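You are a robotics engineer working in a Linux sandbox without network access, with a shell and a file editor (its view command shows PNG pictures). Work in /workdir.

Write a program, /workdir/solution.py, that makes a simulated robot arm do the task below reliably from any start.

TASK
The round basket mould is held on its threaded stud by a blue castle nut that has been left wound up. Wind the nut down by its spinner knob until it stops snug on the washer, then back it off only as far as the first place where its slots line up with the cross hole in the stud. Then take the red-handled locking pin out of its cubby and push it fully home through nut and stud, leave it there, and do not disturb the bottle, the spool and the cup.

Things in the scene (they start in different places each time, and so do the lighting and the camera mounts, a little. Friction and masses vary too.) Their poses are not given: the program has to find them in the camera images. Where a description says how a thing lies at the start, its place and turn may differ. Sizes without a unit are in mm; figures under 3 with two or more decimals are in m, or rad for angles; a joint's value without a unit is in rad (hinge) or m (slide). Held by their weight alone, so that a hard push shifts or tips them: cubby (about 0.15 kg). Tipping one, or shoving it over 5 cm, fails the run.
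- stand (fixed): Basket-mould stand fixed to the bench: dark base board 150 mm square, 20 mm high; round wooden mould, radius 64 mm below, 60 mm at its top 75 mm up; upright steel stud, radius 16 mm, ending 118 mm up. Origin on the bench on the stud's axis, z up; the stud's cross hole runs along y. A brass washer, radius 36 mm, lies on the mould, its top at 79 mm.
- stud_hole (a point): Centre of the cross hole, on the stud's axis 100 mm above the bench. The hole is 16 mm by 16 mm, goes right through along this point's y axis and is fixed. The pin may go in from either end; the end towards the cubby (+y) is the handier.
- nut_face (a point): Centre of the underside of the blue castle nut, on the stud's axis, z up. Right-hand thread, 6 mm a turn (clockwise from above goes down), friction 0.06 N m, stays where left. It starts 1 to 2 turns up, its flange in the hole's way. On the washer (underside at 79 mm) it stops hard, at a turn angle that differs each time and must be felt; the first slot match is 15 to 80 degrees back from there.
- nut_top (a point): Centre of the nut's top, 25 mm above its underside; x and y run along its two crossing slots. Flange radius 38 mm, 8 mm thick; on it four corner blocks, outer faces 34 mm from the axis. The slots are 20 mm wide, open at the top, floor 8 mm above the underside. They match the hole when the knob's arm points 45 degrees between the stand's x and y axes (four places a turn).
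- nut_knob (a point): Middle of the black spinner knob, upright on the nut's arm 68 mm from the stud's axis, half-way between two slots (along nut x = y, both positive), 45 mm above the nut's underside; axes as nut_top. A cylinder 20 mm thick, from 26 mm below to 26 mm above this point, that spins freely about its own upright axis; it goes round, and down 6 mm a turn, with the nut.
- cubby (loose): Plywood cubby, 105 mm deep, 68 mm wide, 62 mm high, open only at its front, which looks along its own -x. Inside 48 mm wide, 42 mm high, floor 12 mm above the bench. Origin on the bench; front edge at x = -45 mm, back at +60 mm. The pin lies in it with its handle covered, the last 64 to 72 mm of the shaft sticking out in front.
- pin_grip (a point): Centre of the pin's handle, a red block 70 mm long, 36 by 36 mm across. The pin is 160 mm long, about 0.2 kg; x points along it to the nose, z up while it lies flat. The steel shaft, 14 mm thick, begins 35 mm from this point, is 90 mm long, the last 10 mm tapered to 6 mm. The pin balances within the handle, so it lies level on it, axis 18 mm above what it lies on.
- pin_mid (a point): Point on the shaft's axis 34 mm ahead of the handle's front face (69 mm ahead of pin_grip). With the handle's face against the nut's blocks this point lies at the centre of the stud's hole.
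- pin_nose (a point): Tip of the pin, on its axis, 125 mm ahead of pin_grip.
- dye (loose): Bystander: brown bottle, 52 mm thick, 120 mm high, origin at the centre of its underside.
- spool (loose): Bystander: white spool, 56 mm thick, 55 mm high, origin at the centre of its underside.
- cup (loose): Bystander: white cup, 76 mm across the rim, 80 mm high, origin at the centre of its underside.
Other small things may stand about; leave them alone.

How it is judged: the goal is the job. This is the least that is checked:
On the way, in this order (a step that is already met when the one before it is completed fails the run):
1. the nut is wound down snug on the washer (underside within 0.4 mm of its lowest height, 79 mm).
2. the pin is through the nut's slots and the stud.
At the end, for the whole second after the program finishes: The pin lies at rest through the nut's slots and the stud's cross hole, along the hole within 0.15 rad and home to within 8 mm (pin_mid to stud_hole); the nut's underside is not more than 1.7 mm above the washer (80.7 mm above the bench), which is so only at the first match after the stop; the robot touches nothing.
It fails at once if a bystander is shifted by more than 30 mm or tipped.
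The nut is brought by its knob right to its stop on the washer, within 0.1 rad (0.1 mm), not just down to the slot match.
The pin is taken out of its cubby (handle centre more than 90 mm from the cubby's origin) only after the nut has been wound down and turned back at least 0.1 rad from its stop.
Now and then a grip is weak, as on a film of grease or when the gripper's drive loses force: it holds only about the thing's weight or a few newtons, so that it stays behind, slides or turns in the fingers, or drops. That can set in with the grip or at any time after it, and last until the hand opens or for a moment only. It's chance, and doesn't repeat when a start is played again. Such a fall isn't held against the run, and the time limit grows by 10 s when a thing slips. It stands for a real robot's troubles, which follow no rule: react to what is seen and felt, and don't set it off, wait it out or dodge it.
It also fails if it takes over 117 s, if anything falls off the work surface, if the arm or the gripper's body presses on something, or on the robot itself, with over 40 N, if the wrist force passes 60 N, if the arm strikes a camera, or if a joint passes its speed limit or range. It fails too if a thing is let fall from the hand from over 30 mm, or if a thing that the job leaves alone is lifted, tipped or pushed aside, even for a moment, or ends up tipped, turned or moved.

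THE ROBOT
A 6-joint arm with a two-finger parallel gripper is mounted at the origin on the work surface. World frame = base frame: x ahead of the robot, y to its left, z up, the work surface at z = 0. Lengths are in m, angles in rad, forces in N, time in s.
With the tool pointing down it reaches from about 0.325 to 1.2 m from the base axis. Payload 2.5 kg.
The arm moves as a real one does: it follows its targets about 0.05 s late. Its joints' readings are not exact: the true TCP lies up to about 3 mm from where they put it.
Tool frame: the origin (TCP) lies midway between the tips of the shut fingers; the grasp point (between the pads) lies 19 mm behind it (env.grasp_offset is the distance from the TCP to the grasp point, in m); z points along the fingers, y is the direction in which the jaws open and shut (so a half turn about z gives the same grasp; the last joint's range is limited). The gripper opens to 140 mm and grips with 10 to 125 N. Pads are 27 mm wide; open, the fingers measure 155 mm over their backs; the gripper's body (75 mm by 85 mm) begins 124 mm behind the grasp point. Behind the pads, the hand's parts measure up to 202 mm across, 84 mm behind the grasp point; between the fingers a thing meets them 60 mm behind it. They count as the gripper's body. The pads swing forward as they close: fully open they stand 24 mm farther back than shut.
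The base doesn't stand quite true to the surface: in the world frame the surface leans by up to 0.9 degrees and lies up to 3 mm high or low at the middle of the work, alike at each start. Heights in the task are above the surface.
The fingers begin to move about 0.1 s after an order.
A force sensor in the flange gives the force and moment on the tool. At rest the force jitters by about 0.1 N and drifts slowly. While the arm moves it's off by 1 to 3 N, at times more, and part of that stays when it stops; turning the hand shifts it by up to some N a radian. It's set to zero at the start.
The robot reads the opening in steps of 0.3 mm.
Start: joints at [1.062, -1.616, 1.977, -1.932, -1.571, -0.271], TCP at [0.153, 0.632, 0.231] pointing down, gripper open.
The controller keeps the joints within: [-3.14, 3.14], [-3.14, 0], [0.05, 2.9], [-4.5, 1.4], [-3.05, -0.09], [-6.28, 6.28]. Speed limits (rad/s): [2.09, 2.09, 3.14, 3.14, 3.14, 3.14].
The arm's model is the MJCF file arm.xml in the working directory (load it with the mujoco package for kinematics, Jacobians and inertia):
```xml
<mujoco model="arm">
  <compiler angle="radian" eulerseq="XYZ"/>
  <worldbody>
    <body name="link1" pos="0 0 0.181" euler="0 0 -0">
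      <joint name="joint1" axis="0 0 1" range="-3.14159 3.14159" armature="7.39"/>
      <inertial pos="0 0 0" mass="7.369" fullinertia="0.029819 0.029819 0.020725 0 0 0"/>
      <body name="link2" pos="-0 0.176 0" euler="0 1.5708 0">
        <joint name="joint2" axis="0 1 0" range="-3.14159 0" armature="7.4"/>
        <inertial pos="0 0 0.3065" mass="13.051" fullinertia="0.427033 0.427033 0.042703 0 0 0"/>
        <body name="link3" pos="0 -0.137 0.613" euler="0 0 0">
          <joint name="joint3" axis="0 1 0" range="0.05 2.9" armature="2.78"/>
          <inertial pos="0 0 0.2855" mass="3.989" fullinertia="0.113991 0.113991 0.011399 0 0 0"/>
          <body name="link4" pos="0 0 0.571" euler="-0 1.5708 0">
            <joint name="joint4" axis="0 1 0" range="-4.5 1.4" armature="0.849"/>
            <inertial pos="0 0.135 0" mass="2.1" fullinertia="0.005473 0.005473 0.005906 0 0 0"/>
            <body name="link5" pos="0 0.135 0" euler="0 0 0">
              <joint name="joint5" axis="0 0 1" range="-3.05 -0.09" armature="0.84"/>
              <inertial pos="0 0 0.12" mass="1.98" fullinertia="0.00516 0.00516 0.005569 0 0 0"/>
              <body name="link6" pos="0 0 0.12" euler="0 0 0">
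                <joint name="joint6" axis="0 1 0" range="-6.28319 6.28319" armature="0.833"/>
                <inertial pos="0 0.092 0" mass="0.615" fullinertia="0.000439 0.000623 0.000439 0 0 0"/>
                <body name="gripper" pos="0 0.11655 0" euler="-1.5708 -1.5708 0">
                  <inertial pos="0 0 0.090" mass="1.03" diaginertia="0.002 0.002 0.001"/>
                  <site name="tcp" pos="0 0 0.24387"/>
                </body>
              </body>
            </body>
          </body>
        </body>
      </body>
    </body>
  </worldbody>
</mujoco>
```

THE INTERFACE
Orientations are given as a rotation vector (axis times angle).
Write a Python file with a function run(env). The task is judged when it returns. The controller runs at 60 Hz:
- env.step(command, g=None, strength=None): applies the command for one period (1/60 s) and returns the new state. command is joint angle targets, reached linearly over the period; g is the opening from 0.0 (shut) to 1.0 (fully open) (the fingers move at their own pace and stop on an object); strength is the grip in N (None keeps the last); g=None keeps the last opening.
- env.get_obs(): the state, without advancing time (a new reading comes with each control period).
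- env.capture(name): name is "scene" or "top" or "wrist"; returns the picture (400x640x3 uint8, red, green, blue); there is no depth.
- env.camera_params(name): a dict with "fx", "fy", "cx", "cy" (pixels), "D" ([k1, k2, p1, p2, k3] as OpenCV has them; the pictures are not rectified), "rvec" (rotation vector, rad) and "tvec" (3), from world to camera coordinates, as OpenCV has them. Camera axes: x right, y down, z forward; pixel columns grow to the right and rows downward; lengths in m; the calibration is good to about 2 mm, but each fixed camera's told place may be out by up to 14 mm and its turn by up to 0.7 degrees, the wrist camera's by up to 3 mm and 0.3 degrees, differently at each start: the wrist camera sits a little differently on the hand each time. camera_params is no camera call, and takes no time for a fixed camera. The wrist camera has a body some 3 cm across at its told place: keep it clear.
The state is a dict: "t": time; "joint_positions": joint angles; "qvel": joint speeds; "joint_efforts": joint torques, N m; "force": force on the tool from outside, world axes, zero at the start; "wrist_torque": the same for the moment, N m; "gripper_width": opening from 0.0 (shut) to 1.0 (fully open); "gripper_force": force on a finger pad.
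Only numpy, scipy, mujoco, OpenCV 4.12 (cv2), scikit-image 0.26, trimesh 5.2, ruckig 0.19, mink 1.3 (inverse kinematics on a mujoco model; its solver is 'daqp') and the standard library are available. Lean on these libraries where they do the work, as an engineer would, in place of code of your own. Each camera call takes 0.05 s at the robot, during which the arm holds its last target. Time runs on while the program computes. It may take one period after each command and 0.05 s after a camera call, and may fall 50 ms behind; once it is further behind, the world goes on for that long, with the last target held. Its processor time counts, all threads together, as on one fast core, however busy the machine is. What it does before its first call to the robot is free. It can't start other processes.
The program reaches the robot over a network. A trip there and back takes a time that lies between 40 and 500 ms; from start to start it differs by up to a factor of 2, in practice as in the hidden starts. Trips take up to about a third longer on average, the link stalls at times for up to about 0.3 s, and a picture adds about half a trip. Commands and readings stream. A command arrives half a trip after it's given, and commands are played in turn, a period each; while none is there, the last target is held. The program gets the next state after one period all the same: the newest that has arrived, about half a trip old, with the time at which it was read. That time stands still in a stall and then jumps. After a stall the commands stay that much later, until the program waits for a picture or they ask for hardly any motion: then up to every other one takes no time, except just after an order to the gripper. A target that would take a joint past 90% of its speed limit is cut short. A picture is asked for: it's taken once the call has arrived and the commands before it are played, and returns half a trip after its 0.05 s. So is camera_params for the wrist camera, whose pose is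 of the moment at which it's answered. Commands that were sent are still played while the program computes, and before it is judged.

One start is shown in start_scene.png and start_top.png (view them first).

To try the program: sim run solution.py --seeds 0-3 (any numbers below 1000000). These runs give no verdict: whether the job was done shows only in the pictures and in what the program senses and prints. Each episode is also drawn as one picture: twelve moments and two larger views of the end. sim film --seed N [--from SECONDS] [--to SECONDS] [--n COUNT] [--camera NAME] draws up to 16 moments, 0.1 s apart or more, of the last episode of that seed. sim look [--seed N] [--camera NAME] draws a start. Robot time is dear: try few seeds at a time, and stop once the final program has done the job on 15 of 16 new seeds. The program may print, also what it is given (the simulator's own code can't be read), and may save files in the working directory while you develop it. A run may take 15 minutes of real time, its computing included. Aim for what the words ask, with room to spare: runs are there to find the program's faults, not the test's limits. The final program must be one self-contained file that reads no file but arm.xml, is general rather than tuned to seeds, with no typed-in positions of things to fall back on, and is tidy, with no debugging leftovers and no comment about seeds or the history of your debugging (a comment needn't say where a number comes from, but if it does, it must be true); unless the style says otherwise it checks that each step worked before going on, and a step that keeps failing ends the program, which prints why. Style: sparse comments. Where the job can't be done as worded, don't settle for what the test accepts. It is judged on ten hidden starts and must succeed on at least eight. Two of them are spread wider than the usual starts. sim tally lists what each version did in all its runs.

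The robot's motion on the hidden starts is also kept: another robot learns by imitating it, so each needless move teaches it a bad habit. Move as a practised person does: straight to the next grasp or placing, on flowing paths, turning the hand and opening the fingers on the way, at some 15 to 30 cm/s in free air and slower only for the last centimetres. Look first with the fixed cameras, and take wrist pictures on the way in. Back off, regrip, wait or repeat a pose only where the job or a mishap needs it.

View /workdir/start_scene.png

View /workdir/start_top.png

```bash
cd /workdir; ls -la; sim --help; sim run --help; sim film --help; sim look --help; nproc; python -V
```

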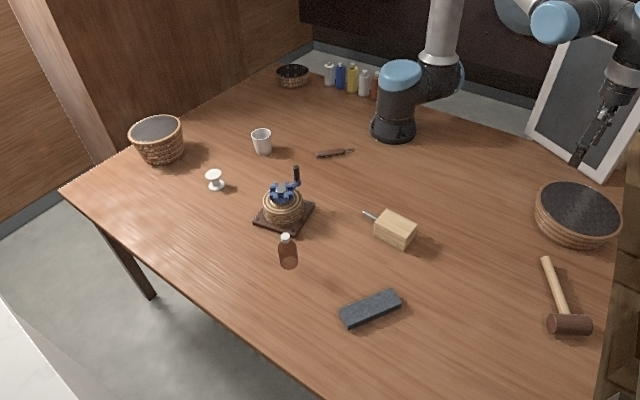

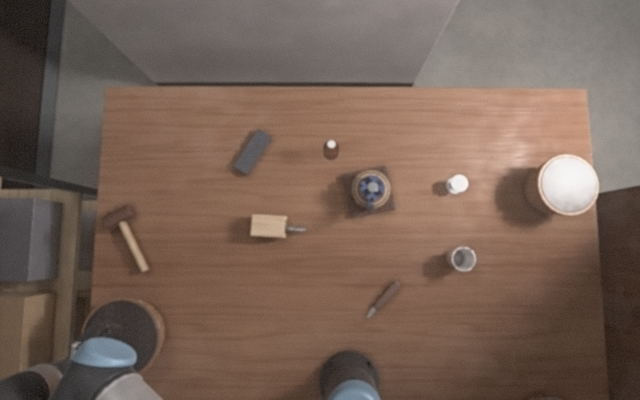

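```text
total 680
drwxr-xr-x  3 agent agent   4096 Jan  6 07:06 .
drwxr-xr-x 23 root  root    4096 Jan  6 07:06 ..
-rw-r--r--  1 agent agent   1916 Jan  1  1970 arm.xml
drwxr-xr-x  2 agent agent   4096 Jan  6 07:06 pics
-rw-r--r--  1 agent agent 357942 Jan  1  1970 start_scene.png
-rw-r--r--  1 agent agent 316805 Jan  1  1970 start_top.png
usage: sim [-h] {run,look,film,tally} ...

positional arguments:
  {run,look,film,tally}

options:
  -h, --help            show this help message and exit
usage: sim run [-h] [--seeds SEEDS] [--film] program

positional arguments:
  program

options:
  -h, --help     show this help message and exit
  --seeds SEEDS
  --film
usage: sim film [-h] [--seed SEED] [--from START] [--to STOP] [--n N]
                [--camera CAMERA]

options:
  -h, --help       show this help message and exit
  --seed SEED
  --from START
  --to STOP
  --n N
  --camera CAMERA
usage: sim look [-h] [--seed SEED] [--camera CAMERA]

options:
  -h, --help       show this help message and exit
  --seed SEED
  --camera CAMERA
4
Python 3.13.15
```

```bash
cd /workdir; for s in 0 1 2 3; do sim look --seed $s; done; sim look --seed 0 --camera wrist; ls pics; sim tally
```

```text
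picture: /workdir/pics/look_1.png
picture: /workdir/pics/look_2.png
picture: /workdir/pics/look_3.png
picture: /workdir/pics/look_4.png
picture: /workdir/pics/look_5.png
look_1.png
look_2.png
look_3.png
look_4.png
look_5.png
no runs yet
```

View /workdir/pics/look_1.png

View /workdir/pics/look_2.png

View /workdir/pics/look_3.png

View /workdir/pics/look_5.png

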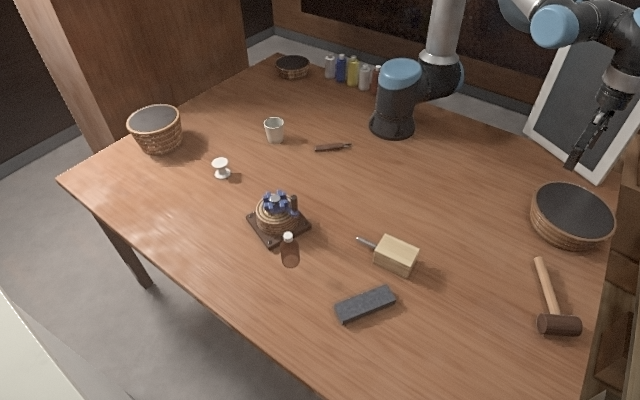

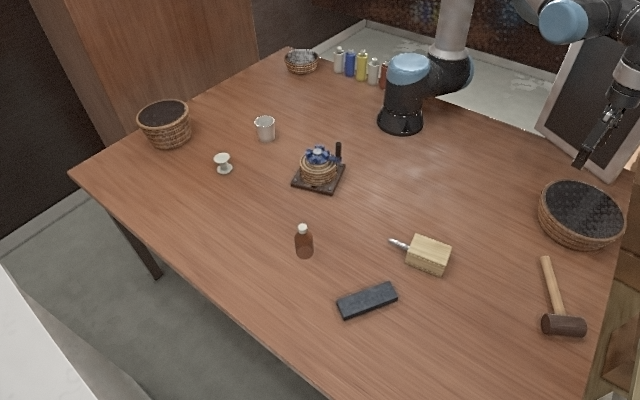

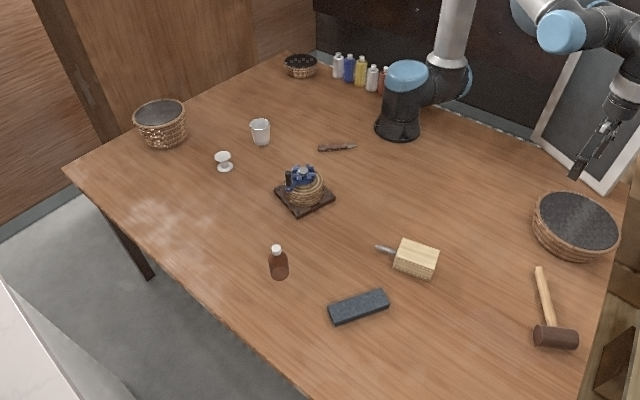

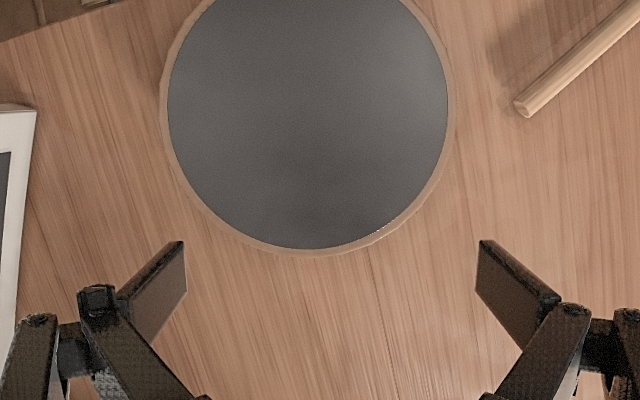

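```bash
cd /workdir; mkdir -p data; cat > grab.py <<'E'
import numpy as np, pickle, time, os, glob
def run(env):
    d={}
    d['obs']=env.get_obs()
    for n in ('top','scene','wrist'):
        d[n]=env.capture(n); t1=env.get_obs()['t']; d[n+'_p']=env.camera_params(n); print(n,t1,env.get_obs()['t'])
    k=len(glob.glob('data/s*.pkl'))
    print(k,d['obs'],d['wrist_p'],env.grasp_offset, [a for a in dir(env) if a[0]!='_'])
    pickle.dump(d,open(f'data/s{k}.pkl','wb'))
E
for s in 0 1 2 3 4 5 6 7; do sim run grab.py --seeds $s; done | cut -c1-1500; ls data
```

```text
seed 0: ran (2.68 s)
  peaks (forces smoothed over 0.04 s; joint_speed as a share of its limit): {'wrist_N': 0.03, 'joint_speed': 0.0}
  printed:
    top 0.2667 0.2667
    scene 0.65 0.65
    wrist 1.025 1.2667
    0 {'t': 0.0, 'joint_positions': array([ 1.06197911, -1.61631144,  1.9774398 , -1.93189218, -1.5708002 ,
           -0.27105419]), 'qvel': array([ 0.00083136, -0.00036187, -0.00188407, -0.00053778, -0.00110205,
           -0.00023577]), 'joint_efforts': array([-4.16396664e-01, -3.98426100e+01, -4.47486659e+01, -4.30063620e+00,
           -2.36141179e-02,  1.06458691e-02]), 'force': array([0., 0., 0.]), 'wrist_torque': array([-7.11302558e-05, -1.00082542e-03,  6.05409707e-04]), 'gripper_force': 0.0, 'gripper_width': 0.9989642857142856} {'fx': 445.22486676603813, 'fy': 445.22486676603813, 'cx': 321.5075396174931, 'cy': 202.65499982549446, 'D': array([-0.10922944,  0.        ,  0.        ,  0.        ,  0.        ]), 'rvec': array([-2.88974523,  0.34532516,  0.04066039]), 'tvec': array([0.00380519, 0.60140268, 0.61066314])} 0.0188 ['IKError', 'camera_params', 'capture', 'get_obs', 'grasp_offset', 'step']
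1 run
seed 1: ran (2.34 s)
  peaks (forces smoothed over 0.04 s; joint_speed as a share of its limit): {'wrist_N': 0.03, 'joint_speed': 0.0}
  printed:
    top 0.2 0.2
    scene 0.5083 0.5083
    wrist 0.8 0.9667
    1 {'t': 0.0, 'joint_positions': array([ 1.06200441, -1.61628824,  1.97740451, -1.93191737, -1.57079305,
           -0.27098725]), 'qvel': array([-2.51976271e-04,  4.01809529e-04, -1.65301044e-03,  4.90285608e-05,
            1.91254971e-03,  1.13116097e-03]), 'joint_efforts': array([-4.10609642e-01, -3.98776041e+01, -4.47354579e+01, -4.29667308e+00,
            5.87525613e-03,  2.48224892e-02]), 'force': array([0., 0., 0.]), 'wrist_torque': array([0.01160014, 0.00773298, 0.00437106]), 'gripper_force': 0.0, 'gripper_width': 0.9989642857142856} {'fx': 445.22486676603813, 'fy': 445.22486676603813, 'cx': 321.5075396174931, 'cy': 202.65499982549446, 'D': array([-0.10922944,  0.        ,  0.        ,  0.        ,  0.        ]), 'rvec': array([-2.88974532,  0.34532519,  0.04066039]), 'tvec': array([0.00380376, 0.60140289, 0.61066203])} 0.0188 ['IKError', 'camera_params', 'capture', 'get_obs', 'grasp_offset', 'step']
1 run
seed 2: ran (2.94 s)
  peaks (forces smoothed over 0.04 s; joint_speed as a share of its limit): {'wrist_N': 0.03, 'joint_speed': 0.0}
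  printed:
    top 0.3083 0.3083
    scene 0.7833 0.7833
    wrist 1.25 1.5
    2 {'t': 0.0, 'joint_positions': array([ 1.06203847, -1.61628738,  1.97742079, -1.93189454, -1.57082058,
           -0.27096695]), 'qvel': array([-0.00044734, -0.0005763 ,  0.00068099,  0.00067946,  0.00115346,
           -0.00138769]), 'joint_efforts': array([-4.16300796e-01, -3.99011275e+01, -4.47497088e+01, -4.30116820e+00,
           -2.11926447e-02, -1.92517212e-02]), 'force': array([0., 0., 0.]), 'wrist_torque': array([-0.00017808,  0.00168525,  0.00127083]), 'gripper_force': 0.0, 'gripper_width': 0.9989642857142856} {'fx': 445.22486676603813, 'fy': 445.22486676603813, 'cx': 321.5075396174931, 'cy': 202.65499982549446, 'D': array([-0.10922944,  0.        ,  0.        ,  0.        ,  0.        ]), 'rvec': array([-2.88974542,  0.34532508,  0.04066019]), 'tvec': array([0.00380004, 0.60140465, 0.61066229])} 0.0188 ['IKError', 'camera_params', 'capture', 'get_obs', 'grasp_offset', 'step']
1 run
seed 3: ran (2.4 s)
  peaks (forces smoothed over 0.04 s; joint_speed as a share of its limit): {'wrist_N': 0.03, 'joint_speed': 0.0}
  printed:
    top 0.2167 0.2167
    scene 0.525 0.525
    wrist 0.8417 1.0167
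    3 {'t': 0.0, 'joint_positions': array([ 1.06201393, -1.61629193,  1.97739551, -1.93189742, -1.57075899,
           -0.27100059]), 'qvel': array([-0.00070533,  0.00090839, -0.00014379,  0.00099131, -0.00010527,
           -0.0010198 ]), 'joint_efforts': array([-4.38636344e-01, -3.99406492e+01, -4.47557208e+01, -4.27122879e+00,
           -8.59966374e-03, -3.85564073e-03]), 'force': array([0., 0., 0.]), 'wrist_torque': array([-0.00913214,  0.00143034,  0.00696166]), 'gripper_force': 0.0, 'gripper_width': 0.9989642857142856} {'fx': 445.22486676603813, 'fy': 445.22486676603813, 'cx': 321.5075396174931, 'cy': 202.65499982549446, 'D': array([-0.10922944,  0.        ,  0.        ,  0.        ,  0.        ]), 'rvec': array([-2.88974538,  0.34532542,  0.04066022]), 'tvec': array([0.00380367, 0.60140315, 0.61066242])} 0.0188 ['IKError', 'camera_params', 'capture', 'get_obs', 'grasp_offset', 'step']
1 run
seed 4: ran (2.59 s)
  peaks (forces smoothed over 0.04 s; joint_speed as a share of its limit): {'wrist_N': 0.03, 'joint_speed': 0.0}
  printed:
    top 0.2583 0.2583
    scene 0.6 0.6
    wrist 0.975 1.1917
    4 {'t': 0.0, 'joint_positions': array([ 1.06201038, -1.61628718,  1.97741364, -1.93187713, -1.57078777,
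           -0.27100231]), 'qvel': array([-0.00012325,  0.00049662, -0.00076083, -0.00058505, -0.00051885,
            0.00013689]), 'joint_efforts': array([-4.20954790e-01, -3.99218332e+01, -4.47558404e+01, -4.29058542e+00,
           -4.50585415e-02, -1.46320172e-02]), 'force': array([0., 0., 0.]), 'wrist_torque': array([ 0.00161997, -0.00302988,  0.01417837]), 'gripper_force': 0.0, 'gripper_width': 0.9989642857142856} {'fx': 445.22486676603813, 'fy': 445.22486676603813, 'cx': 321.5075396174931, 'cy': 202.65499982549446, 'D': array([-0.10922944,  0.        ,  0.        ,  0.        ,  0.        ]), 'rvec': array([-2.88974528,  0.34532532,  0.04066041]), 'tvec': array([0.00380449, 0.60140241, 0.61066176])} 0.0188 ['IKError', 'camera_params', 'capture', 'get_obs', 'grasp_offset', 'step']
1 run
seed 5: ran (2.57 s)
  peaks (forces smoothed over 0.04 s; joint_speed as a share of its limit): {'wrist_N': 0.03, 'joint_speed': 0.0}
  printed:
    top 0.2417 0.2417
    scene 0.5833 0.5833
    wrist 0.9417 1.1583
    5 {'t': 0.0, 'joint_positions': array([ 1.06201584, -1.61631401,  1.97740706, -1.93193601, -1.57078296,
           -0.27103411]), 'qvel': array([ 0.00047366,  0.001779  , -0.00107899, -0.00128401,  0.00068704,
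           -0.0002604 ]), 'joint_efforts': array([-4.18315130e-01, -3.99707436e+01, -4.47825697e+01, -4.27828548e+00,
           -5.22210086e-02,  1.23954668e-02]), 'force': array([0., 0., 0.]), 'wrist_torque': array([-0.01364514, -0.00479915, -0.00116412]), 'gripper_force': 0.0, 'gripper_width': 0.9989642857142856} {'fx': 445.22486676603813, 'fy': 445.22486676603813, 'cx': 321.5075396174931, 'cy': 202.65499982549446, 'D': array([-0.10922944,  0.        ,  0.        ,  0.        ,  0.        ]), 'rvec': array([-2.88974514,  0.34532532,  0.04066024]), 'tvec': array([0.00380097, 0.60140441, 0.61066292])} 0.0188 ['IKError', 'camera_params', 'capture', 'get_obs', 'grasp_offset', 'step']
1 run
seed 6: ran (3.03 s)
  peaks (forces smoothed over 0.04 s; joint_speed as a share of its limit): {'wrist_N': 0.03, 'joint_speed': 0.0}
  printed:
    top 0.3167 0.3167
    scene 0.775 0.775
    wrist 1.3167 1.5917
    6 {'t': 0.0, 'joint_positions': array([ 1.06197684, -1.61631817,  1.97740615, -1.93190827, -1.57082899,
           -0.27097132]), 'qvel': array([-0.00079892,  0.00147632, -0.00019982, -0.00070875, -0.00029768,
            0.00025376]), 'joint_efforts': array([-4.29253070e-01, -3.99246498e+01, -4.47514744e+01, -4.26557700e+00,
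            4.34713278e-03,  1.19043769e-02]), 'force': array([0., 0., 0.]), 'wrist_torque': array([ 0.00168772, -0.00913154,  0.00629653]), 'gripper_force': 0.0, 'gripper_width': 0.9989642857142856} {'fx': 445.22486676603813, 'fy': 445.22486676603813, 'cx': 321.5075396174931, 'cy': 202.65499982549446, 'D': array([-0.10922944,  0.        ,  0.        ,  0.        ,  0.        ]), 'rvec': array([-2.88974531,  0.34532536,  0.04066025]), 'tvec': array([0.00380387, 0.6014028 , 0.61066204])} 0.0188 ['IKError', 'camera_params', 'capture', 'get_obs', 'grasp_offset', 'step']
1 run
seed 7: ran (2.25 s)
  peaks (forces smoothed over 0.04 s; joint_speed as a share of its limit): {'wrist_N': 0.03, 'joint_speed': 0.0}
  printed:
    top 0.1833 0.1833
    scene 0.475 0.475
    wrist 0.7417 0.8833
    7 {'t': 0.0, 'joint_positions': array([ 1.06198611, -1.61628632,  1.97740075, -1.93194572, -1.57078757,
           -0.27102591]), 'qvel': array([-0.00057673,  0.00018483, -0.00023246,  0.00025531,  0.00150322,
           -0.00114132]), 'joint_efforts': array([-4.21647729e-01, -3.98945621e+01, -4.47731045e+01, -4.24012692e+00,
           -4.16407543e-02, -3.71410133e-02]), 'force': array([0., 0., 0.]), 'wrist_torque': array([ 0.01076084, -0.00375077, -0.00993552]), 'gripper_force': 0.0, 'gripper_width': 0.9989642857142856} {'fx': 445.22486676603813, 'fy': 445.22486676603813, 'cx': 321.5075396174931, 'cy': 202.65499982549446, 'D': array([-0.10922944,  0.        ,  0.        ,  0.        ,  0.        ]), 'rvec': array([-2.88974537,  0.34532533,  0.04066041]), 'tvec': array([0.00380377, 0.60140206, 0.61066024])} 0.0188 ['IKError', 'camera_params', 'capture', 'get_obs', 'grasp_offset', 'step']
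1 run
s0.pkl
s1.pkl
s2.pkl
s3.pkl
s4.pkl
s5.pkl
s6.pkl
s7.pkl
```

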